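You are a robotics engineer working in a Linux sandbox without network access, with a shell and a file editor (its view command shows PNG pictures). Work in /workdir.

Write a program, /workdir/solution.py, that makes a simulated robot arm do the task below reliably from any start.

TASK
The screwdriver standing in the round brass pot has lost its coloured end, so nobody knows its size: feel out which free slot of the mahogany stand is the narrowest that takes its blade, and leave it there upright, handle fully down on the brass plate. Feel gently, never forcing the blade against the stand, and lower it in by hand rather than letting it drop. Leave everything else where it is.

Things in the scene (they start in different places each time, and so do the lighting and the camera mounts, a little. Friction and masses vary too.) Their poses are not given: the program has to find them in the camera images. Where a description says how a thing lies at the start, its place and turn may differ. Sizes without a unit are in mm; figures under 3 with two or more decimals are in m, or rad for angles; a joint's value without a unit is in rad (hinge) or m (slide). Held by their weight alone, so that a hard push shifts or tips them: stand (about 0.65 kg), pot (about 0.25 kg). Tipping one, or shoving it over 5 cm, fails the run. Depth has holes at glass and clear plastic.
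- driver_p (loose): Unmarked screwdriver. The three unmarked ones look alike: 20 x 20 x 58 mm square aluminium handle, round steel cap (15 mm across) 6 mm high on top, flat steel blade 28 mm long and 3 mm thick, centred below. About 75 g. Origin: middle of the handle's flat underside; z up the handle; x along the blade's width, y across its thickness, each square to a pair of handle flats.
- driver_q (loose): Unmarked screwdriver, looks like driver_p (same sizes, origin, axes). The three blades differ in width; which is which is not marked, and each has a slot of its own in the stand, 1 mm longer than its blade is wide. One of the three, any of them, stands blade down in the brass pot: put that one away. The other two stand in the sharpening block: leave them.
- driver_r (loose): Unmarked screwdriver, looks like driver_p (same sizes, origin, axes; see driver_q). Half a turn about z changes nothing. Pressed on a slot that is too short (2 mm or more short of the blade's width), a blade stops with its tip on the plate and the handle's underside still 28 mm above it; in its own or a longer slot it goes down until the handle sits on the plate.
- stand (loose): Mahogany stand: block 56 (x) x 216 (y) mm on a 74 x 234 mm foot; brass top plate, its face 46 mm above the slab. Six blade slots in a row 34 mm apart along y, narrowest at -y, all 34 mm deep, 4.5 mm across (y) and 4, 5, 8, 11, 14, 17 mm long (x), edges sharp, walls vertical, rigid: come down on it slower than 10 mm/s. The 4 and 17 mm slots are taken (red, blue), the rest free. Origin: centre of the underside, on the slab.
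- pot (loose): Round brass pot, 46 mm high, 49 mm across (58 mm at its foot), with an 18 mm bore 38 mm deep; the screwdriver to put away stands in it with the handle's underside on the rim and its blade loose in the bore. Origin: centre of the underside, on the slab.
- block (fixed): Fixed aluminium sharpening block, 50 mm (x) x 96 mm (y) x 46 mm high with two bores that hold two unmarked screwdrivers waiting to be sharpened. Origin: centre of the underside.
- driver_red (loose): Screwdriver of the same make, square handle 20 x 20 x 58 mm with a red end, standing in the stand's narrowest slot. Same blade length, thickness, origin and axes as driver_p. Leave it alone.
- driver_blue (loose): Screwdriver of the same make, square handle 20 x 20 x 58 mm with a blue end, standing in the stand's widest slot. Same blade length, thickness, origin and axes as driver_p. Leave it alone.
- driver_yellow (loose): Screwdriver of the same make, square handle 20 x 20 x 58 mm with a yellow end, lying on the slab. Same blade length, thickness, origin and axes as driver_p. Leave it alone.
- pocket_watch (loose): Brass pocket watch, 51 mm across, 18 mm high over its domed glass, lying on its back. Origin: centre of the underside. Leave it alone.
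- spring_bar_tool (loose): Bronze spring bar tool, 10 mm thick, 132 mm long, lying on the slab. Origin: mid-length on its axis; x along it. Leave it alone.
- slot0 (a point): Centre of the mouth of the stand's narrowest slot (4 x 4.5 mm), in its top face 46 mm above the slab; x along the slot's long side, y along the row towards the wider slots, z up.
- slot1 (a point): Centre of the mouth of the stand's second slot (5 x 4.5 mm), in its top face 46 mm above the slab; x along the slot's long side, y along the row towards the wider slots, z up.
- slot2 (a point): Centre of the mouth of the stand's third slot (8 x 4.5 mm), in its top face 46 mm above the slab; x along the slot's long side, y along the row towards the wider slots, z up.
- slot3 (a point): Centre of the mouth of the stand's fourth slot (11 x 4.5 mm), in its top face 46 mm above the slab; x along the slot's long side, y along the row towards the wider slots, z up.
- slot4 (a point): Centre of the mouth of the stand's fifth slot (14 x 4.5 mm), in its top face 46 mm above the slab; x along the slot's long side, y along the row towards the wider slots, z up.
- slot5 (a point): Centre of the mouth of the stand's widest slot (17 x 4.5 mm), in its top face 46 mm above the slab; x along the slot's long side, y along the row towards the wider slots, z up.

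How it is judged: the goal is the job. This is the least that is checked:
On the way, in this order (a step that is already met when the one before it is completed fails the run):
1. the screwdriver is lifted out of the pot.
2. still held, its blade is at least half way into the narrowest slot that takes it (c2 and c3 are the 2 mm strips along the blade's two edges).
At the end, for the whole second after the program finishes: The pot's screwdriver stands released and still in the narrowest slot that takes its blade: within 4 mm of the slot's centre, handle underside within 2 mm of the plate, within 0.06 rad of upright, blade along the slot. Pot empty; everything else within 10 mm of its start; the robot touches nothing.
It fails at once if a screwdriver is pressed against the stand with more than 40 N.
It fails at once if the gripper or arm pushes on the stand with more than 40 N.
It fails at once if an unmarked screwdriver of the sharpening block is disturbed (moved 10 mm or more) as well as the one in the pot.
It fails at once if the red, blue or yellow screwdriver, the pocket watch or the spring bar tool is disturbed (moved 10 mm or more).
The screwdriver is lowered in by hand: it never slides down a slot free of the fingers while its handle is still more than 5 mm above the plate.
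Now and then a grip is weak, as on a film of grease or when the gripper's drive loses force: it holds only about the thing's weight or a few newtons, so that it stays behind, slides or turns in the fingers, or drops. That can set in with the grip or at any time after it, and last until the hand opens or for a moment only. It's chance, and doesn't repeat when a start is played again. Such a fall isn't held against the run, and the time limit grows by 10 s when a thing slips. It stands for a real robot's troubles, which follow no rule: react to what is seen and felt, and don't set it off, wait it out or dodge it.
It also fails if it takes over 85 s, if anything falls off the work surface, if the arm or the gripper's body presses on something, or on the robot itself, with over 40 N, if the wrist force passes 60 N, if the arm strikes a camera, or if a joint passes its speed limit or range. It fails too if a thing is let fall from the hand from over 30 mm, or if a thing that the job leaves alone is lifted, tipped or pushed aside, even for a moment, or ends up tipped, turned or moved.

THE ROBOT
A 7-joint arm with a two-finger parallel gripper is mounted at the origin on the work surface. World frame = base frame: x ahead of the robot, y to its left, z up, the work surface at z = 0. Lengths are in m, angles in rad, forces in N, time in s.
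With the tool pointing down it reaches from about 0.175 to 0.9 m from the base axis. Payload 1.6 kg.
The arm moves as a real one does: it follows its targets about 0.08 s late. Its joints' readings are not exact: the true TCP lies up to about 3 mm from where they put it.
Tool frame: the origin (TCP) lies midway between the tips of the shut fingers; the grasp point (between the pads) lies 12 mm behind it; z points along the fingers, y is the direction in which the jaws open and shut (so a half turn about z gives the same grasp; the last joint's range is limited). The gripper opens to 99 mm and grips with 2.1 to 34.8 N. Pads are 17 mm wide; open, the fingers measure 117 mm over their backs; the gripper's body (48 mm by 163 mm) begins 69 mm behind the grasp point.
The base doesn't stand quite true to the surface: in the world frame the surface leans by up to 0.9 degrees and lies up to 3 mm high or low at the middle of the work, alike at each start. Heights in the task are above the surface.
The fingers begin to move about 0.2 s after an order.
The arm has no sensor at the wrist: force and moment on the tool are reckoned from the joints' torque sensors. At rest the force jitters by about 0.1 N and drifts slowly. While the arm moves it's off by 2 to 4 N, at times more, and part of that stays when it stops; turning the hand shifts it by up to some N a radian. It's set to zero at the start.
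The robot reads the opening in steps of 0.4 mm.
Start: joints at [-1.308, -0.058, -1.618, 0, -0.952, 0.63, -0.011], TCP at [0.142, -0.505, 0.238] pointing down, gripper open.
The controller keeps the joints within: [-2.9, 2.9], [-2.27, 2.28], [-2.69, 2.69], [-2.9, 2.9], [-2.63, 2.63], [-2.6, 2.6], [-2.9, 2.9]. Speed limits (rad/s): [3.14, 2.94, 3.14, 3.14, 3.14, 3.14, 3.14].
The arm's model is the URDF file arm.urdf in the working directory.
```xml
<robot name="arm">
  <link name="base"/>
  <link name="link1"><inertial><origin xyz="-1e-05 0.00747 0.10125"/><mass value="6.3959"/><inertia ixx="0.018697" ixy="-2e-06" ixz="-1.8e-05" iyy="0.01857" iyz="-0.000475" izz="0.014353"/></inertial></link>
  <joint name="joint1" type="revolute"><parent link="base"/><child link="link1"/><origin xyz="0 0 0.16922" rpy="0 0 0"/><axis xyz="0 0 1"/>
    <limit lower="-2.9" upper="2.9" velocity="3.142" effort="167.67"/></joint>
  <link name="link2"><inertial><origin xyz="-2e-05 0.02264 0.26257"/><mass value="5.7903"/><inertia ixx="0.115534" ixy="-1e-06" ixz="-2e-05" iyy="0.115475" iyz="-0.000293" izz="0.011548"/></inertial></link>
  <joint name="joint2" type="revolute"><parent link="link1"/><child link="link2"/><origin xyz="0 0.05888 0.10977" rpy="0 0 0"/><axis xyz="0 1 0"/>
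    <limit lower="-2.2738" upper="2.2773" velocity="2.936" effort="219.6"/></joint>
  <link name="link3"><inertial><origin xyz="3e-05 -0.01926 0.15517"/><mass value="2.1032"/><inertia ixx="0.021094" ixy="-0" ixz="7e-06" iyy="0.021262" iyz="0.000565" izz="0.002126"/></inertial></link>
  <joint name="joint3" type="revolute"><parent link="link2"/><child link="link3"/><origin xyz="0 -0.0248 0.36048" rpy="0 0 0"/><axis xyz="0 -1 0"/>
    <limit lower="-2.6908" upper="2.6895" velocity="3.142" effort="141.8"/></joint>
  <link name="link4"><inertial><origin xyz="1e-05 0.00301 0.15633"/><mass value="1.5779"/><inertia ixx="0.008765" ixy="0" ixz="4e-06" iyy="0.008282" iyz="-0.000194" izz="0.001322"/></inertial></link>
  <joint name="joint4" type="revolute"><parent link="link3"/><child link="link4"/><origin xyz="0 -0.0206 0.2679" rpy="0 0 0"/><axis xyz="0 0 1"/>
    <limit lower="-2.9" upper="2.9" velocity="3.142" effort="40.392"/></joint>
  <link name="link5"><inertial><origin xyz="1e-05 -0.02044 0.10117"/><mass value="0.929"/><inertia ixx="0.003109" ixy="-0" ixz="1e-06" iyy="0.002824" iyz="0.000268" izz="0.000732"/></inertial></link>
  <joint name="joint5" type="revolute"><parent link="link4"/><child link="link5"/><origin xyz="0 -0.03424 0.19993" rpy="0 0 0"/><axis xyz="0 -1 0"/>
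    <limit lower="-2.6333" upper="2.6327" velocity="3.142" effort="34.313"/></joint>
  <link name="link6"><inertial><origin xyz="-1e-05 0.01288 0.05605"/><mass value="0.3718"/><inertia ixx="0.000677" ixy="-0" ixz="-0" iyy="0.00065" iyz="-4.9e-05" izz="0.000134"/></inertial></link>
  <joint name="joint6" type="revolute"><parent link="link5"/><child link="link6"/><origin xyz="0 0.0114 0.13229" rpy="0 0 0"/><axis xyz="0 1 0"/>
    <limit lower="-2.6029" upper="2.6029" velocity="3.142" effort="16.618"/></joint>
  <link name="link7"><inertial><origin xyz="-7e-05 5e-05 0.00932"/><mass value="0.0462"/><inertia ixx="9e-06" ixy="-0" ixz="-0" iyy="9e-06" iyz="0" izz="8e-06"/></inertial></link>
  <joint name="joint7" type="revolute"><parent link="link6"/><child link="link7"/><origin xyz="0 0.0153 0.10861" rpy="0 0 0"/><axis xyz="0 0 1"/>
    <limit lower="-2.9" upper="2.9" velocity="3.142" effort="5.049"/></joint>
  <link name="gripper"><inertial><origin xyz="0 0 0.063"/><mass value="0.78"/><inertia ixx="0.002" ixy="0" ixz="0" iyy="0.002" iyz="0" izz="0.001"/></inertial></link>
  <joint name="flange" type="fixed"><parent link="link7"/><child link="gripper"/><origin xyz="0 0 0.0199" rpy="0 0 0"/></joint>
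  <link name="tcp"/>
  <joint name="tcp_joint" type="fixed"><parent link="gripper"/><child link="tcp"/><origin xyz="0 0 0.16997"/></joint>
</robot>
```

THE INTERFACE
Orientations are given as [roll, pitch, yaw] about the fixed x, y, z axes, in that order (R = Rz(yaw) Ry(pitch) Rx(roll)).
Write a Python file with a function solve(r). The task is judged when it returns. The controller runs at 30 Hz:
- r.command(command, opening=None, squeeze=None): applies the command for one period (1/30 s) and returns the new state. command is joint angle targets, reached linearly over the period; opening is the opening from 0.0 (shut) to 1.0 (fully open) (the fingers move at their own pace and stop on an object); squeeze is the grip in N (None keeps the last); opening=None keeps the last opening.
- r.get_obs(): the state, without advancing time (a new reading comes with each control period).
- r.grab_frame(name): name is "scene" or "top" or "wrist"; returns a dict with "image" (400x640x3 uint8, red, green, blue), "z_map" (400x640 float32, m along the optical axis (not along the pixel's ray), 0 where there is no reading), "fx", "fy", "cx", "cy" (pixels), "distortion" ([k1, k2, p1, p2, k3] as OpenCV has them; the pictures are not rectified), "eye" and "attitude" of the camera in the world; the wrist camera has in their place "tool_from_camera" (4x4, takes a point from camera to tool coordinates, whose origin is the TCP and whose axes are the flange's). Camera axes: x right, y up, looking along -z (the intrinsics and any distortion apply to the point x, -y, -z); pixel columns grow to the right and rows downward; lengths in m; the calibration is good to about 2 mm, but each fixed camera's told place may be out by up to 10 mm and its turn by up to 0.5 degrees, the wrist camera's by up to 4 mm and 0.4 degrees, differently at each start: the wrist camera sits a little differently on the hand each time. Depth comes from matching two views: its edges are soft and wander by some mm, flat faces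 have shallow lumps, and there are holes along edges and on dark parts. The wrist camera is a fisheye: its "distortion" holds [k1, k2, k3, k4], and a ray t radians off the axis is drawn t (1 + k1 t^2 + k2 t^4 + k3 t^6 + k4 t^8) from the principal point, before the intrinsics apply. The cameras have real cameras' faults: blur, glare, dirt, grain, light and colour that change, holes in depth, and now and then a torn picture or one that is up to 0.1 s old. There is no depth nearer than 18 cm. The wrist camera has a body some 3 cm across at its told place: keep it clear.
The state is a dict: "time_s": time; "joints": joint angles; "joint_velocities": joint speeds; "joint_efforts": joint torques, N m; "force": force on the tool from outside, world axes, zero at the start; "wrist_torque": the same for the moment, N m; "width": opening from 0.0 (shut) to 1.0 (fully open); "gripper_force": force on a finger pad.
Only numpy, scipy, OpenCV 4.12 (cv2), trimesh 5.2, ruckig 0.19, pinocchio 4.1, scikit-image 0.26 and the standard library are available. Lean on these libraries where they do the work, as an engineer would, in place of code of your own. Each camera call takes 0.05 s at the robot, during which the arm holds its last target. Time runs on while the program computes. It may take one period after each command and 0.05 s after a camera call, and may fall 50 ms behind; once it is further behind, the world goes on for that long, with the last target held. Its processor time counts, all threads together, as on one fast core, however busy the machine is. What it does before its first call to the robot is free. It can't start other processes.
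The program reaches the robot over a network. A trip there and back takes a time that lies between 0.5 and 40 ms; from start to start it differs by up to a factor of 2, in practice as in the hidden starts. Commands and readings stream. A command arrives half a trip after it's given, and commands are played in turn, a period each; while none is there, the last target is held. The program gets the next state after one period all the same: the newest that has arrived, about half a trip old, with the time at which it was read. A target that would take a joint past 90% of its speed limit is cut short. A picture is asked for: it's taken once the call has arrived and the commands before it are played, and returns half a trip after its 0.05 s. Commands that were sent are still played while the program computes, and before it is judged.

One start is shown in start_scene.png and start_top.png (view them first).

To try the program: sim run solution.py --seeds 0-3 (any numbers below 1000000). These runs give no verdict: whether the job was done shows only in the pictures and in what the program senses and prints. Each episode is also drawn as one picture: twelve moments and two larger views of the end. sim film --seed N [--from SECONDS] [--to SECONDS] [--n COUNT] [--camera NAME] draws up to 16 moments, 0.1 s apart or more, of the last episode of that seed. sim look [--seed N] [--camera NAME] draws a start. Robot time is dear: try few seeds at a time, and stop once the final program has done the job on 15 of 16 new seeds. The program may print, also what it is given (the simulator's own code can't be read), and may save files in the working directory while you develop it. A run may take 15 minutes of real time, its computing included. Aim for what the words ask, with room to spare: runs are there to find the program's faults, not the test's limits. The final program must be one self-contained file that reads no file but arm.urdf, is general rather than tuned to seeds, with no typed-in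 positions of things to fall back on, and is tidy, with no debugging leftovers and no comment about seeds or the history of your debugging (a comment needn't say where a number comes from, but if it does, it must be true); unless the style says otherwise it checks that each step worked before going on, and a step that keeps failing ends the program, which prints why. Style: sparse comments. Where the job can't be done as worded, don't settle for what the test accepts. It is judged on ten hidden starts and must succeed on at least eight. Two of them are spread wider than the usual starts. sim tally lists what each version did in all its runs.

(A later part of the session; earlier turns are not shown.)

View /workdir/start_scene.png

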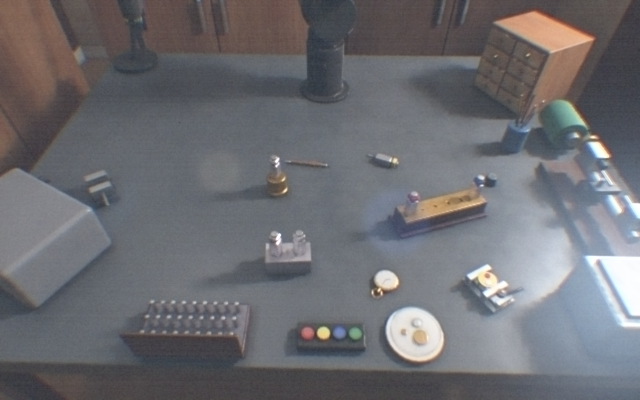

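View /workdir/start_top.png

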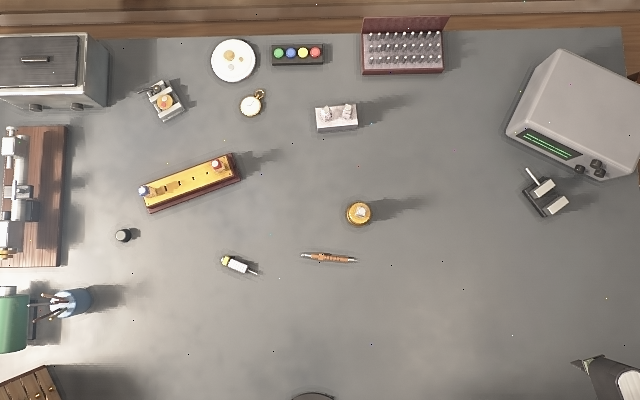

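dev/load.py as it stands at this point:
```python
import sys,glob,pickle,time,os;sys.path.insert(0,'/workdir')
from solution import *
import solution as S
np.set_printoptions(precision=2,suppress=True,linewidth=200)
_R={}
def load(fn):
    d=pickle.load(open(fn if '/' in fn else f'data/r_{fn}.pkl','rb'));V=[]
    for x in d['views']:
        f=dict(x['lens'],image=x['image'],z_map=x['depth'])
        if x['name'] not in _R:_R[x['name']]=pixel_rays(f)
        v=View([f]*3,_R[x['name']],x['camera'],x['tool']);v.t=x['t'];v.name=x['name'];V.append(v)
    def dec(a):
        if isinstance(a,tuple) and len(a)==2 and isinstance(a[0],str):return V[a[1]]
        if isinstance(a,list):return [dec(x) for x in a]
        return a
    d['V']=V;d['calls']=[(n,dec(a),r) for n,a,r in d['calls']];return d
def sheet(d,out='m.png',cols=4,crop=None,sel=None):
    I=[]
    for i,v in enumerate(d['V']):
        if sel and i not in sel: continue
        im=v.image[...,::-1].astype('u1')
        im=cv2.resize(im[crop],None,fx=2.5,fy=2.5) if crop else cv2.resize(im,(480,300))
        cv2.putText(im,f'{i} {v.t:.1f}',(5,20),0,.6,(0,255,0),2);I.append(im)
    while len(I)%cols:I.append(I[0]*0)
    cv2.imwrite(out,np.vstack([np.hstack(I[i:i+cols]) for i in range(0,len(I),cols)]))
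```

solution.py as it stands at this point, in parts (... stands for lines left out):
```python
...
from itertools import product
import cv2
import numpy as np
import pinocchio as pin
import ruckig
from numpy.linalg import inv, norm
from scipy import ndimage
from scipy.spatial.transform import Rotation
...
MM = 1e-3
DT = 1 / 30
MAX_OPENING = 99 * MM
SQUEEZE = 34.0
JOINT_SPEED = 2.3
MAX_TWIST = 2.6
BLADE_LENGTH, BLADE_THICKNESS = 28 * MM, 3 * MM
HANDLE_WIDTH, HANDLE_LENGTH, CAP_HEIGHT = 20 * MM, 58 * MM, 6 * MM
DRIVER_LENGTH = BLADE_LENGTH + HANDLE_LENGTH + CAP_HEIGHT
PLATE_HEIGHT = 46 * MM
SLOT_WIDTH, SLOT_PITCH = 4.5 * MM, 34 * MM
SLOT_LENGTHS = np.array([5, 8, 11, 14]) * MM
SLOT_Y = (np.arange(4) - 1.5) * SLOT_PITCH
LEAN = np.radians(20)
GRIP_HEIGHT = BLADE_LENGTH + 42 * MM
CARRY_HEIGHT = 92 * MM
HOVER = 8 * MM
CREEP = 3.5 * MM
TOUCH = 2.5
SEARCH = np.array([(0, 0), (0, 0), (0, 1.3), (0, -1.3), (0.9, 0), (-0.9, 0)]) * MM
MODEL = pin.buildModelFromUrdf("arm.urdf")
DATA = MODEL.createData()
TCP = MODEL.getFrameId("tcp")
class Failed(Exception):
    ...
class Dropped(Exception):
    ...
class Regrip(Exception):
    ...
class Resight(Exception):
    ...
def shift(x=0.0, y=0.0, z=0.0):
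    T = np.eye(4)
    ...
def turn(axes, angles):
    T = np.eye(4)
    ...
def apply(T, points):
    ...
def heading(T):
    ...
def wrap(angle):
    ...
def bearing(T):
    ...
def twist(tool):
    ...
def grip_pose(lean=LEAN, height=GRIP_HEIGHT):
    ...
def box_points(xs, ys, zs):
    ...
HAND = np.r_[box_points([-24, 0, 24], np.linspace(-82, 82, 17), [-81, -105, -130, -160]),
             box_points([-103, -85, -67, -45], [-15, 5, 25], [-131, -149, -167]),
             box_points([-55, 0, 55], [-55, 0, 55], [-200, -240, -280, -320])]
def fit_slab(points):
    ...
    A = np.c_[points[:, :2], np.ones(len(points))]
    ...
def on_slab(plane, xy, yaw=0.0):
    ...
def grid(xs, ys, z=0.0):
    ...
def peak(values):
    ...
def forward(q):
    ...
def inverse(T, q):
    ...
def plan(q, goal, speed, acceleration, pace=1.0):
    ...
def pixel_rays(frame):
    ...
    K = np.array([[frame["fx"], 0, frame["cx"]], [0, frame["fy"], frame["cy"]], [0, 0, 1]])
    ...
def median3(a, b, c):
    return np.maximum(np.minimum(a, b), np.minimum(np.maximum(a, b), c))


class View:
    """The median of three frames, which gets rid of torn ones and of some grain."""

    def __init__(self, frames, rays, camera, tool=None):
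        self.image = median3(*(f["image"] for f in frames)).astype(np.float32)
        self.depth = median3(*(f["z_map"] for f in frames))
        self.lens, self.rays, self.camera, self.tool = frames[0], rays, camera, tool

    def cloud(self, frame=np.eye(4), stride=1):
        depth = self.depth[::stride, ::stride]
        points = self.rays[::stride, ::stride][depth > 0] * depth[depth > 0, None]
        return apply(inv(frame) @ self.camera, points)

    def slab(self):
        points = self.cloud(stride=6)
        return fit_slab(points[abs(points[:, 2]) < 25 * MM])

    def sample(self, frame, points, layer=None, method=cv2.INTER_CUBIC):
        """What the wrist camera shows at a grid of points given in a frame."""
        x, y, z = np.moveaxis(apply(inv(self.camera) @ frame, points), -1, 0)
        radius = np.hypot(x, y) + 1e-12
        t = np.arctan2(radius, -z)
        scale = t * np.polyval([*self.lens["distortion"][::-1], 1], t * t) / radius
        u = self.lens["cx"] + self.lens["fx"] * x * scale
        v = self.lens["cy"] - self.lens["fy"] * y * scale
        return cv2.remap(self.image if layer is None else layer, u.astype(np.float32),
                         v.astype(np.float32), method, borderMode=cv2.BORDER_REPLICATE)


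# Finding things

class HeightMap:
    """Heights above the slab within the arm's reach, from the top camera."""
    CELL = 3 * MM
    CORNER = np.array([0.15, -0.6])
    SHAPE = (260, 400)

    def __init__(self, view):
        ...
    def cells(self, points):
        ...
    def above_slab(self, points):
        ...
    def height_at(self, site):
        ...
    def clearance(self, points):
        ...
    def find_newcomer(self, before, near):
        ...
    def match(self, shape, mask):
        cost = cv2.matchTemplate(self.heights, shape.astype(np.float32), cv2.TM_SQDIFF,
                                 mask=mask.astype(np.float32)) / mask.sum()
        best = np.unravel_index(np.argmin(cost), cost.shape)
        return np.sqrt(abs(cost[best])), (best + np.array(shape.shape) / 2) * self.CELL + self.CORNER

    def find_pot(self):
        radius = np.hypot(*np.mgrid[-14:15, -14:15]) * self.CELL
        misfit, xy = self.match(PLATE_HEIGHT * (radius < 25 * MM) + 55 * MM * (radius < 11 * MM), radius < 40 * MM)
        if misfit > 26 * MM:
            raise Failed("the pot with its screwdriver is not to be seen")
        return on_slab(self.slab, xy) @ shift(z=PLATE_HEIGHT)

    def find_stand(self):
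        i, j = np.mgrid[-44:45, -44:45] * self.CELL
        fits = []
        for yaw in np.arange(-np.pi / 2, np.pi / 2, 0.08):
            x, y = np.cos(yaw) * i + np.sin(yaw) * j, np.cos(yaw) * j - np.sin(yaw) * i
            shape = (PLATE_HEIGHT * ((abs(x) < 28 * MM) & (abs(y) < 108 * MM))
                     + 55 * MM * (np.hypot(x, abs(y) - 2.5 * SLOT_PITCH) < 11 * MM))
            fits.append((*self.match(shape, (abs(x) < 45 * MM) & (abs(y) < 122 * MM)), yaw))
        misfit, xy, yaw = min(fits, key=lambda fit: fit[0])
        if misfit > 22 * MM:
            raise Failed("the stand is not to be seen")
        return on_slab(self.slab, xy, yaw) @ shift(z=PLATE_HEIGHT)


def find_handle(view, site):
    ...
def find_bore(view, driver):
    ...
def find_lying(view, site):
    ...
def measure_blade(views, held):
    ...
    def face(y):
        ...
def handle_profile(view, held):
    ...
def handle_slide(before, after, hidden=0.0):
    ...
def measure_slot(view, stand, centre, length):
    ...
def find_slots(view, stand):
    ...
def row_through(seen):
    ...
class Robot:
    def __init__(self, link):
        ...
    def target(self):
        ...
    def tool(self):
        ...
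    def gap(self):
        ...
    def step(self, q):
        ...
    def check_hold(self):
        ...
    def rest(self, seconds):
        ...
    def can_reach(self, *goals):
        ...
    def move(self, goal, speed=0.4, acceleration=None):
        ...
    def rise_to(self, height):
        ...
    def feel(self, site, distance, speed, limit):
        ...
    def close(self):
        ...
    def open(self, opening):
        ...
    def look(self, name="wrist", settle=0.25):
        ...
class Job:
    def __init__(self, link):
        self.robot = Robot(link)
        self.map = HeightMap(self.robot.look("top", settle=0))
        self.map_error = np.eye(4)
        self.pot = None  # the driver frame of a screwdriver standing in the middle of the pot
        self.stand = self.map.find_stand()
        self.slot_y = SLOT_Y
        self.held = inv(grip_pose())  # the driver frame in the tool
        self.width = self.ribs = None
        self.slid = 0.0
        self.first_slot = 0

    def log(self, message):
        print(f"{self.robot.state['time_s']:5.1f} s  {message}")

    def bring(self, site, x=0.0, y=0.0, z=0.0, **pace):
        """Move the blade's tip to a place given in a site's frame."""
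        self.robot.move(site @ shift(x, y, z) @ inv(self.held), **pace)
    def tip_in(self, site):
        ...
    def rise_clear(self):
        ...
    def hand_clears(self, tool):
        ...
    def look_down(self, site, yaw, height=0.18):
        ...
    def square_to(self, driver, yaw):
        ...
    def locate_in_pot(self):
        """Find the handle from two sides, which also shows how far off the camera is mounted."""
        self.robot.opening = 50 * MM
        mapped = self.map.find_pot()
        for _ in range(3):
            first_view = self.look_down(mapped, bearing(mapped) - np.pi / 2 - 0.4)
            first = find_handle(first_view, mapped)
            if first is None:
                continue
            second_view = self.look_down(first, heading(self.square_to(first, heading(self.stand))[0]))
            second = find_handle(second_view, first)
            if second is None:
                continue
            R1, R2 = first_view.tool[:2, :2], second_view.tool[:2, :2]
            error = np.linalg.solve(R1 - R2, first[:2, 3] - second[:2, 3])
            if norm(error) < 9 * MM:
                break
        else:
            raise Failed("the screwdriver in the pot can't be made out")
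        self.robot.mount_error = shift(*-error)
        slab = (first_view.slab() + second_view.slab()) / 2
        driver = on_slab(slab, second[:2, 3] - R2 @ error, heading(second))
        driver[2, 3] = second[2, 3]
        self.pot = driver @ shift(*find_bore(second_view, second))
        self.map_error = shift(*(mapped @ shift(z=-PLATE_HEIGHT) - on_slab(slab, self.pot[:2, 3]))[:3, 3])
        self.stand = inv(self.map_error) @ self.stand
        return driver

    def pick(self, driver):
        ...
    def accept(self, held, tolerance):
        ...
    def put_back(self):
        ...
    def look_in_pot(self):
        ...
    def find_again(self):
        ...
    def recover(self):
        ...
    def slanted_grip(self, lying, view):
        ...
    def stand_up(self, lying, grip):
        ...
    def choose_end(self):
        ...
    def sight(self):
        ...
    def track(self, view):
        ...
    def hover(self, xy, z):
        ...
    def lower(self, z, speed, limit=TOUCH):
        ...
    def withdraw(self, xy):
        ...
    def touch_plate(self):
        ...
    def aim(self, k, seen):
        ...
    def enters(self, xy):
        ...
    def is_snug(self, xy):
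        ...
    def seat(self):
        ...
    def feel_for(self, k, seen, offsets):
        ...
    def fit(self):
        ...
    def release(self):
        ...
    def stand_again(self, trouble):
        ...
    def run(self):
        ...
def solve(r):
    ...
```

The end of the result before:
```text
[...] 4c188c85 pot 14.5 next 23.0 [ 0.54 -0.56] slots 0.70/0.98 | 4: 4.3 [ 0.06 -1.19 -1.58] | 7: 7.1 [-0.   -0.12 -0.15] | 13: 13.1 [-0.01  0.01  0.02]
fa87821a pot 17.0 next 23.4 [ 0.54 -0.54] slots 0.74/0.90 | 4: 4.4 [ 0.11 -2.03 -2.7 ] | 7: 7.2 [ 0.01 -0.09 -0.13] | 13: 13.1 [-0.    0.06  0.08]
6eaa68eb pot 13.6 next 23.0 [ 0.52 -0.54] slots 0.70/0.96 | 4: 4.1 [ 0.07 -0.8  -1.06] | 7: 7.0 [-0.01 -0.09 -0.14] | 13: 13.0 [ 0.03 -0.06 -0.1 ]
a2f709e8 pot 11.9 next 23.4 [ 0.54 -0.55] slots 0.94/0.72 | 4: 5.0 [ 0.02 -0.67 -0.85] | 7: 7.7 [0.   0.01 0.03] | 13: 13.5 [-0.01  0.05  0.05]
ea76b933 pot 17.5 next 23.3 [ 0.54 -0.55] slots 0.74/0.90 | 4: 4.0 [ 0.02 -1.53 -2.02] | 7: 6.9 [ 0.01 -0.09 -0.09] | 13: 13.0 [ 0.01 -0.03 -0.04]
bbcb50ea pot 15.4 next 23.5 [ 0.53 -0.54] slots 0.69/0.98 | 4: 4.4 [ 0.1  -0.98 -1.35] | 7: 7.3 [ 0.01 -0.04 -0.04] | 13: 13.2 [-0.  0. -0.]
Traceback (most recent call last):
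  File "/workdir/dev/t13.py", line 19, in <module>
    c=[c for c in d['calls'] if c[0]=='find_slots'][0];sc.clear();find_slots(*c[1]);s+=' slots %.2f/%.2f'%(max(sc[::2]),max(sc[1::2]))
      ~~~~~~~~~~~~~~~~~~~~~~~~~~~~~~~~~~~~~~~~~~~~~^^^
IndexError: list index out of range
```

```bash
cd /workdir; cat > dev/t14.py <<'E'
import sys;sys.path.insert(0,'dev')
from load import *
maps=[]
for fn in sorted(glob.glob('data/r_*')): maps.append(HeightMap(load(fn)['V'][0]))
for fn in sorted(glob.glob('data/p1_*')):
    F=pickle.load(open(fn,'rb'))['top'];f=F[0];maps.append(HeightMap(View(F,pixel_rays(f),shift(*f['eye'])@turn('xyz',f['attitude']))))
r=np.hypot(*np.mgrid[-16:17,-16:17])*.003
for sig,top,R,clip,rp in[(0,.055,.04,.2,.025),(1.5,.065,.04,.2,.027),(1.5,.065,.045,.08,.027),(1.5,.065,.04,.08,.027),(2,.075,.04,.09,.027),(1.5,.065,.036,.075,.027)]:
    t=.05*(r<rp)+top*(r<.013);t=(cv2.GaussianBlur(t,(0,0),sig) if sig else t).clip(0,clip);A=[];B=[];W=set()
    for m in maps:
        H=m.heights;m.heights=H.clip(0,clip);a,xy=m.match(t,r<R);i,j=m.cells(np.array([[*xy,0]]))[0];m.heights[i-15:i+15,j-15:j+15]=0;b,xy2=m.match(t,r<R);m.heights=H;A.append(a);B.append(b);W.add(tuple(xy2.round(1).tolist()))
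    print(sig,top,R,clip,'pot mean %.1f max %.1f | next min %.1f mean %.1f'%(np.mean(A)*1e3,max(A)*1e3,min(B)*1e3,np.mean(B)*1e3),W)
E
python dev/t14.py
```

```text
0 0.055 0.04 0.2 pot mean 14.9 max 17.8 | next min 23.2 mean 24.8 {(0.5, 0.0), (0.5, 0.1), (0.6, 0.2), (0.6, -0.3), (0.7, -0.2), (0.6, -0.2), (0.7, -0.1), (0.5, -0.6)}
1.5 0.065 0.04 0.2 pot mean 8.8 max 12.1 | next min 17.4 mean 19.2 {(0.5, 0.0), (0.5, 0.1), (0.6, 0.1), (0.5, 0.2), (0.6, 0.2), (0.7, -0.2), (0.6, -0.3), (0.5, 0.3), (0.6, -0.2), (0.7, -0.1)}
1.5 0.065 0.045 0.08 pot mean 7.1 max 10.2 | next min 18.1 mean 19.2 {(0.5, 0.0), (0.5, -0.5), (0.6, -0.5), (0.5, 0.1), (0.5, 0.2), (0.6, 0.2), (0.5, 0.3), (0.6, 0.3), (0.6, -0.2), (0.5, -0.6)}
1.5 0.065 0.04 0.08 pot mean 7.9 max 11.1 | next min 17.0 mean 18.7 {(0.5, -0.5), (0.5, 0.0), (0.5, 0.1), (0.6, 0.2), (0.7, -0.2), (0.5, 0.3), (0.6, -0.2), (0.6, 0.3), (0.7, -0.1), (0.5, -0.6)}
2 0.075 0.04 0.09 pot mean 8.2 max 11.1 | next min 16.5 mean 18.1 {(0.5, 0.0), (0.5, 0.1), (0.6, 0.2), (0.5, 0.3), (0.7, -0.2), (0.6, 0.3), (0.6, -0.2), (0.7, -0.1)}
1.5 0.065 0.036 0.075 pot mean 8.3 max 11.5 | next min 14.8 mean 16.6 {(0.5, 0.0), (0.5, 0.1), (0.6, 0.2), (0.7, -0.2), (0.6, -0.3), (0.5, 0.3), (0.6, -0.2), (0.6, 0.3), (0.7, -0.1)}
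```

```bash
cd /workdir; python - <<'E'
s=open('solution.py').read()
def rep(a,b):
    global s
    assert s.count(a)==1,(s.count(a),a)
    s=s.replace(a,b)
def between(a,b,new):
    global s
    i=s.index(a);j=s.index(b,i);s=s[:i]+new+s[j:]
rep('''        cost = cv2.matchTemplate(self.heights, shape.astype(np.float32), cv2.TM_SQDIFF,
                                 mask=mask.astype(np.float32)) / mask.sum()''','''        """Misfit and place of the best fit of a shape, softened as the camera's depth is."""
        shape = cv2.GaussianBlur(shape.astype(np.float32), (0, 0), 1.5)
        cost = cv2.matchTemplate(self.heights.clip(0, 80 * MM), shape.clip(0, 80 * MM), cv2.TM_SQDIFF,
                                 mask=mask.astype(np.float32)) / mask.sum()''')
between("        radius = np.hypot(*np.mgrid[-14","            raise Failed(\"the pot",'''        radius = np.hypot(*np.mgrid[-16:17, -16:17]) * self.CELL
        misfit, xy = self.match(50 * MM * (radius < 27 * MM) + 65 * MM * (radius < 13 * MM), radius < 45 * MM)
        if misfit > 16.5 * MM:
''')
rep('''            shape = (PLATE_HEIGHT * ((abs(x) < 28 * MM) & (abs(y) < 108 * MM))
                     + 55 * MM * (np.hypot(x, abs(y) - 2.5 * SLOT_PITCH) < 11 * MM))''','''            shape = (PLATE_HEIGHT * ((abs(x) < 30 * MM) & (abs(y) < 110 * MM))
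                     + 65 * MM * (np.hypot(x, abs(y) - 2.5 * SLOT_PITCH) < 13 * MM))''')
rep("if misfit > 22 * MM:","if misfit > 16.5 * MM:")
open('solution.py','w').write(s)
E
cat > dev/t15.py <<'E'
import sys;sys.path.insert(0,'dev')
from load import *
mt=HeightMap.match;L=[]
def spy(s,*a):
    r=mt(s,*a);L.append(r[0]);return r
HeightMap.match=spy
for fn in sorted(glob.glob('data/p1_*')):
    d=pickle.load(open(fn,'rb'));o=[]
    for n in('top','scene'):
        F=(d[n]*3)[:3];f=F[0];m=HeightMap(View(F,pixel_rays(f),shift(*f['eye'])@turn('xyz',f['attitude'])))
        for fun in(m.find_pot,m.find_stand):
            L.clear()
            try:T=fun();o.append('%s %.2f'%((T[:2,3]*1e3).round(),heading(T)))
            except Failed:o.append('X')
            o.append('(%.1f)'%(min(L)*1e3))
    print(*o)
E
python dev/t15.py
```

```text
[ 487. -301.] 0.00 (7.4) [469. 188.] 0.03 (6.9) [ 481. -295.] 0.00 (16.4) [460. 194.] 0.03 (16.4)
[ 392. -151.] 0.00 (5.9) [593. 215.] -0.05 (7.4) X (20.9) X (16.5)
[ 523. -271.] 0.00 (7.9) [580.  83.] -0.29 (6.4) X (21.2) X (16.8)
[523. -70.] 0.00 (6.8) [565. 104.] -0.21 (6.8) X (19.2) [565. 107.] -0.21 (16.4)
[ 425. -160.] 0.00 (6.2) [539.  86.] -0.13 (6.5) X (20.5) [542.  77.] -0.13 (16.3)
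[ 421. -226.] -0.00 (5.0) [502.  65.] 0.19 (5.1) X (20.0) X (16.9)
[ 466. -241.] 0.00 (6.8) [547. 209.] -0.05 (6.3) X (21.4) X (17.9)
[ 583. -319.] -0.00 (8.3) [601. 212.] 0.11 (7.9) X (20.3) X (17.4)
[ 613. -325.] 0.00 (10.2) [514.  92.] -0.21 (6.3) X (17.2) [512.  98.] -0.21 (15.4)
[ 592. -196.] -0.00 (7.4) [478. -25.] -0.29 (5.9) X (18.0) [460. -22.] -0.29 (16.4)
```

```bash
cd /workdir; cp solution.py dev/solution_dbg.py; sed -i '/#DBG/d' solution.py; python - <<'E'
s=open('solution.py').read()
def rep(a,b):
    global s
    assert s.count(a)==1,(s.count(a),a)
    s=s.replace(a,b)
rep('''        self.map = HeightMap(self.robot.look("top", settle=0))
        self.map_error = np.eye(4)
''','''        self.map, self.mapped_pot, self.stand = self.survey()
        self.map_error = np.eye(4)
''')
rep("        self.stand = self.map.find_stand()\n","")
rep("        mapped = self.map.find_pot()\n","        mapped = self.mapped_pot\n")
rep('''    def log(self''','''    def survey(self):
        for wait in (0, 1, 2):
            heights = HeightMap(self.robot.look("top", settle=wait))
            pot, stand = heights.find_pot(), heights.find_stand()
            if pot is not None and stand is not None:
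                return heights, pot, stand
        raise Failed(f"the top camera does not show the {'pot' if pot is None else 'stand'}")

    def log(self''')
rep('''        if misfit > 16.5 * MM:
            raise Failed("the pot with its screwdriver is not to be seen")
        return on_slab(self.slab, xy) @ shift(z=PLATE_HEIGHT)''','''        return on_slab(self.slab, xy) if misfit < self.MAX_MISFIT else None''')
rep('''        if misfit > 16.5 * MM:
            raise Failed("the stand is not to be seen")
        return on_slab(self.slab, xy, yaw) @ shift(z=PLATE_HEIGHT)''','''        return on_slab(self.slab, xy, yaw) @ shift(z=PLATE_HEIGHT) if misfit < self.MAX_MISFIT else None''')
rep("    SHAPE = (260, 400)\n","    SHAPE = (260, 400)\n    MAX_MISFIT = 16.5 * MM\n")
rep("(mapped @ shift(z=-PLATE_HEIGHT) - on_slab","(mapped - on_slab")
open('solution.py','w').write(s)
E
cat -n solution.py | sed -n '1,420p'
```

```bash
cd /workdir; cat -n solution.py | sed -n '421,1000p' | cut -c3-
```

```text
     1	"""Take the screwdriver from the pot and feel out the narrowest slot that takes it.
     2	
     3	The handle is gripped with the hand leaning, so that the wrist camera sees the blade's broad face
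     4	and the slot in one picture. The free slots are then tried by touch from the narrowest upwards.
     5	
     6	Frames are 4x4 matrices. A driver frame has its origin at the blade's tip, x along its width,
     7	y towards the wrist camera and z up the handle. The stand frame lies in the middle of the
     8	plate's face, with y along the row towards the end that the camera is on.
     9	"""
    10	from itertools import product
    11	
    12	import cv2
    13	import numpy as np
    14	import pinocchio as pin
    15	import ruckig
    16	from numpy.linalg import inv, norm
    17	from scipy import ndimage
    18	from scipy.spatial.transform import Rotation
    19	
    20	cv2.setNumThreads(1)
    21	
    22	MM = 1e-3
    23	DT = 1 / 30
    24	MAX_OPENING = 99 * MM
    25	SQUEEZE = 34.0
    26	JOINT_SPEED = 2.3
    27	MAX_TWIST = 2.6
    28	
    29	BLADE_LENGTH, BLADE_THICKNESS = 28 * MM, 3 * MM
    30	HANDLE_WIDTH, HANDLE_LENGTH, CAP_HEIGHT = 20 * MM, 58 * MM, 6 * MM
    31	DRIVER_LENGTH = BLADE_LENGTH + HANDLE_LENGTH + CAP_HEIGHT
    32	PLATE_HEIGHT = 46 * MM
    33	SLOT_WIDTH, SLOT_PITCH = 4.5 * MM, 34 * MM
    34	SLOT_LENGTHS = np.array([5, 8, 11, 14]) * MM
    35	SLOT_Y = (np.arange(4) - 1.5) * SLOT_PITCH
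    36	
    37	LEAN = np.radians(20)
    38	GRIP_HEIGHT = BLADE_LENGTH + 42 * MM
    39	CARRY_HEIGHT = 92 * MM
    40	HOVER = 8 * MM
    41	CREEP = 3.5 * MM
    42	TOUCH = 2.5
    43	SEARCH = np.array([(0, 0), (0, 0), (0, 1.3), (0, -1.3), (0.9, 0), (-0.9, 0)]) * MM
    44	
    45	MODEL = pin.buildModelFromUrdf("arm.urdf")
    46	DATA = MODEL.createData()
    47	TCP = MODEL.getFrameId("tcp")
    48	
    49	
    50	class Failed(Exception):
    51	    """The job can't go on."""
    52	
    53	
    54	class Dropped(Exception):
    55	    """The screwdriver has left the fingers."""
    56	
    57	
    58	class Regrip(Exception):
    59	    """The screwdriver is still held, but needs a fresh grip."""
    60	
    61	
    62	class Resight(Exception):
    63	    """The screwdriver is still held, but its blade must be measured again."""
    64	
    65	
    66	# Geometry
    67	
    68	def shift(x=0.0, y=0.0, z=0.0):
    69	    T = np.eye(4)
    70	    T[:3, 3] = x, y, z
    71	    return T
    72	
    73	
    74	def turn(axes, angles):
    75	    T = np.eye(4)
    76	    T[:3, :3] = Rotation.from_euler(axes, angles).as_matrix()
    77	    return T
    78	
    79	
    80	def apply(T, points):
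    81	    return np.asarray(points) @ T[:3, :3].T + T[:3, 3]
    82	
    83	
    84	def heading(T):
    85	    return np.arctan2(T[1, 0], T[0, 0])
    86	
    87	
    88	def wrap(angle):
    89	    return (angle + np.pi) % (2 * np.pi) - np.pi
    90	
    91	
    92	def bearing(T):
    93	    return np.arctan2(T[1, 3], T[0, 3])
    94	
    95	
    96	def twist(tool):
    97	    """How far the hand is turned about the vertical from the middle of its last joint's range."""
    98	    return wrap(np.arctan2(-tool[0, 1], tool[1, 1]) - bearing(tool))
    99	
   100	
   101	def grip_pose(lean=LEAN, height=GRIP_HEIGHT):
   102	    """The tool in the driver frame."""
   103	    return shift(z=height) @ turn("yz", [np.pi + lean, np.pi / 2]) @ shift(z=12 * MM)
   104	
   105	
   106	def box_points(xs, ys, zs):
   107	    return np.stack(np.meshgrid(xs, ys, zs), -1).reshape(-1, 3) * MM
   108	
   109	
   110	# The gripper's body, the wrist camera and the wrist, in the tool frame.
   111	HAND = np.r_[box_points([-24, 0, 24], np.linspace(-82, 82, 17), [-81, -105, -130, -160]),
   112	             box_points([-103, -85, -67, -45], [-15, 5, 25], [-131, -149, -167]),
   113	             box_points([-55, 0, 55], [-55, 0, 55], [-200, -240, -280, -320])]
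   114	
   115	
   116	def fit_slab(points):
   117	    """Coefficients of z = a x + b y + c for the plane that most points lie on."""
   118	    A = np.c_[points[:, :2], np.ones(len(points))]
   119	    plane = np.array([0, 0, np.median(points[:, 2])])
   120	    for tolerance in (20 * MM, 8 * MM, 4 * MM, 3 * MM):
   121	        near = abs(points[:, 2] - A @ plane) < tolerance
   122	        plane = np.linalg.lstsq(A[near], points[near, 2], rcond=None)[0]
   123	    return plane
   124	
   125	
   126	def on_slab(plane, xy, yaw=0.0):
   127	    """Frame standing square on a plane."""
   128	    tilt = turn("xy", [plane[1], -plane[0]])
   129	    return shift(*xy, plane @ [*xy, 1]) @ tilt @ turn("z", yaw)
   130	
   131	
   132	def grid(xs, ys, z=0.0):
   133	    return np.dstack([*np.meshgrid(xs, ys), np.full((len(ys), len(xs)), z)])
   134	
   135	
   136	def peak(values):
   137	    """Index of the maximum, between samples."""
   138	    i = int(np.clip(np.argmax(values), 1, len(values) - 2))
   139	    a, b, c = values[i - 1:i + 2]
   140	    return i + np.clip(0.5 * (a - c) / min(a - 2 * b + c, -1e-9), -1, 1)
   141	
   142	
   143	def forward(q):
   144	    pin.framesForwardKinematics(MODEL, DATA, np.asarray(q))
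   145	    return DATA.oMf[TCP].homogeneous.copy()
   146	
   147	
   148	def inverse(T, q):
   149	    q = q.copy()
   150	    for _ in range(40):
   151	        now = forward(q)
   152	        error = np.r_[T[:3, 3] - now[:3, 3], pin.log3(T[:3, :3] @ now[:3, :3].T)]
   153	        if abs(error).max() < 2e-6:
   154	            return q
   155	        J = pin.computeFrameJacobian(MODEL, DATA, q, TCP, pin.LOCAL_WORLD_ALIGNED)
   156	        q += J.T @ np.linalg.solve(J @ J.T + 1e-6 * np.eye(6), error)
   157	    raise Failed("a pose is out of reach")
   158	
   159	
   160	def plan(q, goal, speed, acceleration, pace=1.0):
   161	    """Joint targets for a straight move of the TCP."""
   162	    start = forward(q)
   163	    travel = goal[:3, 3] - start[:3, 3]
   164	    yaw = twist(goal) + bearing(goal) - twist(start) - bearing(start)
   165	    tilt = pin.log3(start[:3, :3].T @ pin.exp3(np.array([0, 0, -yaw])) @ goal[:3, :3])
   166	    length = max(norm(travel), 0.2 * np.hypot(yaw, norm(tilt)), 1e-6)
   167	    request, profile = ruckig.InputParameter(1), ruckig.Trajectory(1)
   168	    request.target_position = [length]
   169	    request.max_velocity, request.max_acceleration = [speed], [acceleration]
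   170	    request.max_jerk = [8 * acceleration]
   171	    ruckig.Ruckig(1).calculate(request, profile)
   172	    path = [q]
   173	    for t in np.linspace(0, profile.duration, int(profile.duration / pace / DT) + 2)[1:]:
   174	        share = profile.at_time(t)[0][0] / length
   175	        T = shift(*(start[:3, 3] + share * travel))
   176	        T[:3, :3] = pin.exp3(np.array([0, 0, share * yaw])) @ start[:3, :3] @ pin.exp3(share * tilt)
   177	        path.append(inverse(T, path[-1]))
   178	    path = np.array(path)
   179	    if (abs(path) > MODEL.upperPositionLimit - 0.03).any():
   180	        raise Failed("a move would take a joint out of its range")
   181	    excess = abs(np.diff(path, axis=0)).max() / DT / JOINT_SPEED
   182	    return plan(q, goal, speed, acceleration, 0.95 * pace / excess) if excess > 1 else path[1:]
   183	
   184	
   185	# Cameras
   186	
   187	def pixel_rays(frame):
   188	    """Each pixel's ray in camera coordinates, scaled to unit depth."""
   189	    v, u = np.indices(frame["z_map"].shape)
   190	    K = np.array([[frame["fx"], 0, frame["cx"]], [0, frame["fy"], frame["cy"]], [0, 0, 1]])
   191	    undistort = cv2.fisheye.undistortPoints if "tool_from_camera" in frame else cv2.undistortPoints
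   192	    pixels = np.dstack([u, v]).reshape(-1, 1, 2).astype(float)
   193	    x, y = undistort(pixels, K, np.asarray(frame["distortion"], float)).reshape(-1, 2).T
   194	    return np.stack([x, -y, -np.ones_like(x)], -1).reshape(*u.shape, 3).astype(np.float32)
   195	
   196	
   197	def median3(a, b, c):
   198	    return np.maximum(np.minimum(a, b), np.minimum(np.maximum(a, b), c))
   199	
   200	
   201	class View:
   202	    """The median of three frames, which gets rid of torn ones and of some grain."""
   203	
   204	    def __init__(self, frames, rays, camera, tool=None):
   205	        self.image = median3(*(f["image"] for f in frames)).astype(np.float32)
   206	        self.depth = median3(*(f["z_map"] for f in frames))
   207	        self.lens, self.rays, self.camera, self.tool = frames[0], rays, camera, tool
   208	
   209	    def cloud(self, frame=np.eye(4), stride=1):
   210	        depth = self.depth[::stride, ::stride]
   211	        points = self.rays[::stride, ::stride][depth > 0] * depth[depth > 0, None]
   212	        return apply(inv(frame) @ self.camera, points)
   213	
   214	    def slab(self):
   215	        points = self.cloud(stride=6)
   216	        return fit_slab(points[abs(points[:, 2]) < 25 * MM])
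   217	
   218	    def sample(self, frame, points, layer=None, method=cv2.INTER_CUBIC):
   219	        """What the wrist camera shows at a grid of points given in a frame."""
   220	        x, y, z = np.moveaxis(apply(inv(self.camera) @ frame, points), -1, 0)
   221	        radius = np.hypot(x, y) + 1e-12
   222	        t = np.arctan2(radius, -z)
   223	        scale = t * np.polyval([*self.lens["distortion"][::-1], 1], t * t) / radius
   224	        u = self.lens["cx"] + self.lens["fx"] * x * scale
   225	        v = self.lens["cy"] - self.lens["fy"] * y * scale
   226	        return cv2.remap(self.image if layer is None else layer, u.astype(np.float32),
   227	                         v.astype(np.float32), method, borderMode=cv2.BORDER_REPLICATE)
   228	
   229	
   230	# Finding things
   231	
   232	class HeightMap:
   233	    """Heights above the slab within the arm's reach, from the top camera."""
   234	    CELL = 3 * MM
   235	    CORNER = np.array([0.15, -0.6])
   236	    SHAPE = (260, 400)
   237	    MAX_MISFIT = 16.5 * MM
   238	
   239	    def __init__(self, view):
   240	        points = view.cloud()
   241	        cells = self.cells(points)
   242	        inside = ((cells >= 0) & (cells < self.SHAPE)).all(1)
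   243	        points, cells = points[inside], cells[inside]
   244	        self.slab = fit_slab(points[::20])
   245	        heights = np.full(self.SHAPE, -1, np.float32)
   246	        np.maximum.at(heights, tuple(cells.T), self.above_slab(points))
   247	        nearest = ndimage.distance_transform_edt(heights == -1, return_distances=False, return_indices=True)
   248	        self.heights = heights[tuple(nearest)].clip(-0.05, 0.2)
   249	
   250	    def cells(self, points):
   251	        return np.floor((points[:, :2] - self.CORNER) / self.CELL).astype(int)
   252	
   253	    def above_slab(self, points):
   254	        return points[:, 2] - points[:, :2] @ self.slab[:2] - self.slab[2]
   255	
   256	    def height_at(self, site):
   257	        i, j = self.cells(site[None, :3, 3])[0]
   258	        return self.heights[max(i - 4, 0):i + 5, max(j - 4, 0):j + 5].max()
   259	
   260	    def clearance(self, points):
   261	        """Least height of points over anything that stands within about a centimetre of them."""
   262	        cells = self.cells(points).clip(0, np.array(self.SHAPE) - 1)
   263	        return (self.above_slab(points) - cv2.dilate(self.heights, np.ones((7, 7)))[tuple(cells.T)]).min()
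   264	
   265	    def find_newcomer(self, before, near):
   266	        """Frame on the slab under the screwdriver that has appeared near a point since an earlier map."""
   267	        rise = (self.heights - cv2.dilate(before.heights, np.ones((3, 3)))).clip(0, 20 * MM)
   268	        rise[cv2.dilate(self.heights, np.ones((15, 15))) > 0.14] = 0
   269	        places = (np.moveaxis(np.indices(self.SHAPE), 0, -1) + 0.5) * self.CELL + self.CORNER
   270	        rise = cv2.GaussianBlur(rise, (0, 0), 3.5) * (norm(places - near, axis=2) < 0.3)
   271	        if rise.max() < 4.5 * MM:
   272	            raise Failed("the fallen screwdriver is not to be seen")
   273	        return on_slab(self.slab, places[np.unravel_index(rise.argmax(), self.SHAPE)])
   274	
   275	    def match(self, shape, mask):
   276	        """Misfit and place of the best fit of a shape, softened as the camera's depth is."""
   277	        shape = cv2.GaussianBlur(shape.astype(np.float32), (0, 0), 1.5)
   278	        cost = cv2.matchTemplate(self.heights.clip(0, 80 * MM), shape.clip(0, 80 * MM), cv2.TM_SQDIFF,
   279	                                 mask=mask.astype(np.float32)) / mask.sum()
   280	        best = np.unravel_index(np.argmin(cost), cost.shape)
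   281	        return np.sqrt(abs(cost[best])), (best + np.array(shape.shape) / 2) * self.CELL + self.CORNER
   282	
   283	    def find_pot(self):
   284	        radius = np.hypot(*np.mgrid[-16:17, -16:17]) * self.CELL
   285	        misfit, xy = self.match(50 * MM * (radius < 27 * MM) + 65 * MM * (radius < 13 * MM), radius < 45 * MM)
   286	        return on_slab(self.slab, xy) if misfit < self.MAX_MISFIT else None
   287	
   288	    def find_stand(self):
   289	        i, j = np.mgrid[-44:45, -44:45] * self.CELL
   290	        fits = []
   291	        for yaw in np.arange(-np.pi / 2, np.pi / 2, 0.08):
   292	            x, y = np.cos(yaw) * i + np.sin(yaw) * j, np.cos(yaw) * j - np.sin(yaw) * i
   293	            shape = (PLATE_HEIGHT * ((abs(x) < 30 * MM) & (abs(y) < 110 * MM))
   294	                     + 65 * MM * (np.hypot(x, abs(y) - 2.5 * SLOT_PITCH) < 13 * MM))
   295	            fits.append((*self.match(shape, (abs(x) < 45 * MM) & (abs(y) < 122 * MM)), yaw))
   296	        misfit, xy, yaw = min(fits, key=lambda fit: fit[0])
   297	        return on_slab(self.slab, xy, yaw) @ shift(z=PLATE_HEIGHT) if misfit < self.MAX_MISFIT else None
   298	
   299	
   300	def find_handle(view, site):
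   301	    """Driver frame of the screwdriver standing near a site, seen from straight above; else None."""
   302	    floor = on_slab(view.slab(), site[:2, 3])
   303	    points = view.cloud(floor)
   304	    points = points[abs(points[:, 2] - 0.108) < 16 * MM]
   305	    centre = np.zeros(2)
   306	    for radius in (36 * MM, 20 * MM, 18 * MM):
   307	        top = points[norm(points[:, :2] - centre, axis=1) < radius]
   308	        if len(top) < 400:
   309	            return None
   310	        centre = top[:, :2].mean(0)
   311	    yaw = np.angle(-np.sum(((top[:, :2] - centre) @ [1, 1j]) ** 4)) / 4
   312	    return floor @ shift(*centre, np.percentile(top[:, 2], 85) - DRIVER_LENGTH) @ turn("z", yaw)
   313	
   314	
   315	def find_bore(view, driver):
   316	    """Offset of the pot's centre from the screwdriver standing in it, in the driver frame."""
   317	    points = view.cloud(driver)
   318	    rim = points[(abs(points[:, 2] - BLADE_LENGTH) < 4 * MM) & (norm(points[:, :2], axis=1) < 33 * MM)]
   319	    if len(rim) < 500:
   320	        return np.zeros(2)
   321	    centre = np.array(cv2.minAreaRect(rim[:, :2].astype(np.float32))[0])
   322	    return centre if norm(centre) < 7 * MM else np.zeros(2)
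   323	
   324	
   325	def find_lying(view, site):
   326	    """Driver frame, y upwards, of a screwdriver lying near a site on the slab or on the plate; else None."""
   327	    floor = on_slab(view.slab(), site[:2, 3])
   328	    points = view.cloud(floor)
   329	    points = points[(abs(points[:, :2]) < 89 * MM).all(1)]
   330	    heights = np.full((180, 180), -1, np.float32)
   331	    np.maximum.at(heights, tuple((points[:, 1::-1] / MM + 90).astype(int).T), points[:, 2])
   332	    heights = np.where(heights == -1, cv2.dilate(heights, np.ones((3, 3))), heights)
   333	    disc, found = cv2.getStructuringElement(cv2.MORPH_ELLIPSE, (11, 11)), []
   334	    for support in (0, PLATE_HEIGHT):
   335	        band = ((heights > support + 15 * MM) & (heights < support + 34 * MM)).astype(np.uint8)
   336	        band = cv2.morphologyEx(cv2.medianBlur(band, 5), cv2.MORPH_OPEN, disc)
   337	        for outline in cv2.findContours(band, cv2.RETR_EXTERNAL, cv2.CHAIN_APPROX_NONE)[0]:
   338	            centre, size, angle = cv2.minAreaRect(outline)
   339	            if 15 < min(size) < 29 and 48 < max(size) < 76:
   340	                yaw = np.radians(angle) + (size[0] < size[1]) * np.pi / 2
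   341	                found.append(((np.array(centre) - 89.5) * MM, yaw))
   342	    if not found:
   343	        return None
   344	    centre, yaw = min(found, key=lambda blob: norm(blob[0]))
   345	    middle = floor @ shift(*centre) @ turn("z", yaw)
   346	    x, y, z = view.cloud(middle).T
   347	    top = np.median(z[(abs(x) < 15 * MM) & (abs(y) < 6 * MM)])
   348	    blade = (abs(y) < 5 * MM) & (abs(z - top + 8 * MM) < 7 * MM) & (abs(abs(x) - 46 * MM) < 9 * MM)
   349	    if np.sign(x[blade]).sum() < 0:
   350	        middle = middle @ turn("z", np.pi)
   351	    return (middle @ shift(BLADE_LENGTH + HANDLE_LENGTH / 2 + 2 * MM, 0, top - HANDLE_WIDTH / 2)
   352	            @ turn("xz", [np.pi / 2, -np.pi / 2]))
   353	
   354	
   355	def measure_blade(views, held):
   356	    """The blade's width and the corrected driver frame in the tool, or None if no blade shows.
   357	
   358	    The first view must have a distant background. Depth gives the rough outline and the face's
   359	    distance; the edges that all the pictures share give the exact outline.
   360	    """
   361	    step = 0.25 * MM
   362	    xs, zs = np.arange(-64, 65) * step, np.arange(-140, 161) * step
   363	    first = views[0]
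   364	    driver = first.tool @ held
   365	    points = first.cloud(driver)
   366	    points = points[(abs(points[:, 0]) < 12 * MM) & (abs(points[:, 1]) < 16 * MM) & (abs(points[:, 2]) < 35 * MM)]
   367	    if len(points) < 40:
   368	        return None
   369	    face_x = np.median(points[points[:, 2] < np.percentile(points[:, 2], 3) + 15 * MM, 0])
   370	    middle = abs(xs - face_x) < 1.5 * MM
   371	    face_y = BLADE_THICKNESS / 2
   372	    near = (first.depth < 35 * MM - apply(inv(first.camera) @ driver, [0, 0, 0])[2]).astype(np.float32)
   373	
   374	    def face(y):
   375	        return grid(xs, zs, y)[..., [0, 2, 1]]
   376	
   377	    for _ in range(3):
   378	        shape = first.sample(driver, face(face_y), near, cv2.INTER_LINEAR)
   379	        tip = int(np.argmin(np.cumsum(shape[:, middle].mean(1) - 0.5)))
   380	        core = (abs(points[:, 0] - face_x) < 1.5 * MM) & (abs(points[:, 2] - zs[tip] - 9 * MM) < 5 * MM)
   381	        if not 12 < tip < len(zs) - 60 or core.sum() < 8:
   382	            return None
   383	        settled, face_y = face_y, np.median(points[core, 1])
   384	    face_y = settled
   385	    outline = shape[tip + 8:tip + 48].mean(0) * (abs(xs - face_x) < 10 * MM)
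   386	    centre = np.average(np.arange(len(xs)), weights=outline + 1e-9)
   387	    half = outline.sum() / 2
   388	
   389	    across, along = 0, 0
   390	    for view in views:
   391	        picture = view.sample(view.tool @ held, face(face_y))
   392	        picture /= picture[tip - 8:tip + 48].mean() + 1
   393	        across += norm(ndimage.gaussian_filter(picture, (5, 1.2, 0), order=(0, 1, 0)), axis=2) ** 0.7
   394	        along += norm(ndimage.gaussian_filter(picture, (1.5, 3, 0), order=(1, 0, 0)), axis=2) ** 0.7
   395	    sides, index = across[tip + 8:tip + 44].mean(0), np.arange(len(xs))
   396	    left, right = (peak(sides * (side * (index - centre) > 2) * np.exp(-((side * (index - centre) - half + 3) / 9) ** 2))
   397	                   for side in (-1, 1))
   398	    end = along[:, int(left) + 2:max(int(right) - 1, int(left) + 3)].mean(1)
   399	    tip = peak(end * (abs(np.arange(len(zs)) - tip - 2) < 12))
   400	    x, z = xs[0] + step * (left + right) / 2, zs[0] + step * tip
   401	    return (right - left) * step, held @ shift(x, face_y - BLADE_THICKNESS / 2, z)
   402	
   403	
   404	def handle_profile(view, held):
   405	    """The light and dark ribs along the handle's near face, every 0.2 mm."""
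   406	    points = grid(np.arange(-6, 7) * MM, np.arange(0, 100, 0.2) * MM, HANDLE_WIDTH / 2)[..., [0, 2, 1]]
   407	    grey = view.sample(view.tool @ held, points).mean((1, 2))
   408	    ribs = ndimage.gaussian_filter1d(grey, 2) - ndimage.gaussian_filter1d(grey, 10)
   409	    return (ribs / (ndimage.gaussian_filter1d(abs(ribs), 25) + 1)).astype(np.float32)
   410	
   411	
   412	def handle_slide(before, after, hidden=0.0):
   413	    """How far the handle has slid up between two profiles, and how well they match.
   414	
   415	    What lies less than `hidden` above the tip is left out.
   416	    """
   417	    step = 0.2 * MM
   418	    start, stop = round(max(hidden, BLADE_LENGTH - 2 * MM) / step), 400
   419	    if stop - start < 90:
   420	        return 0.0, 1.0
```

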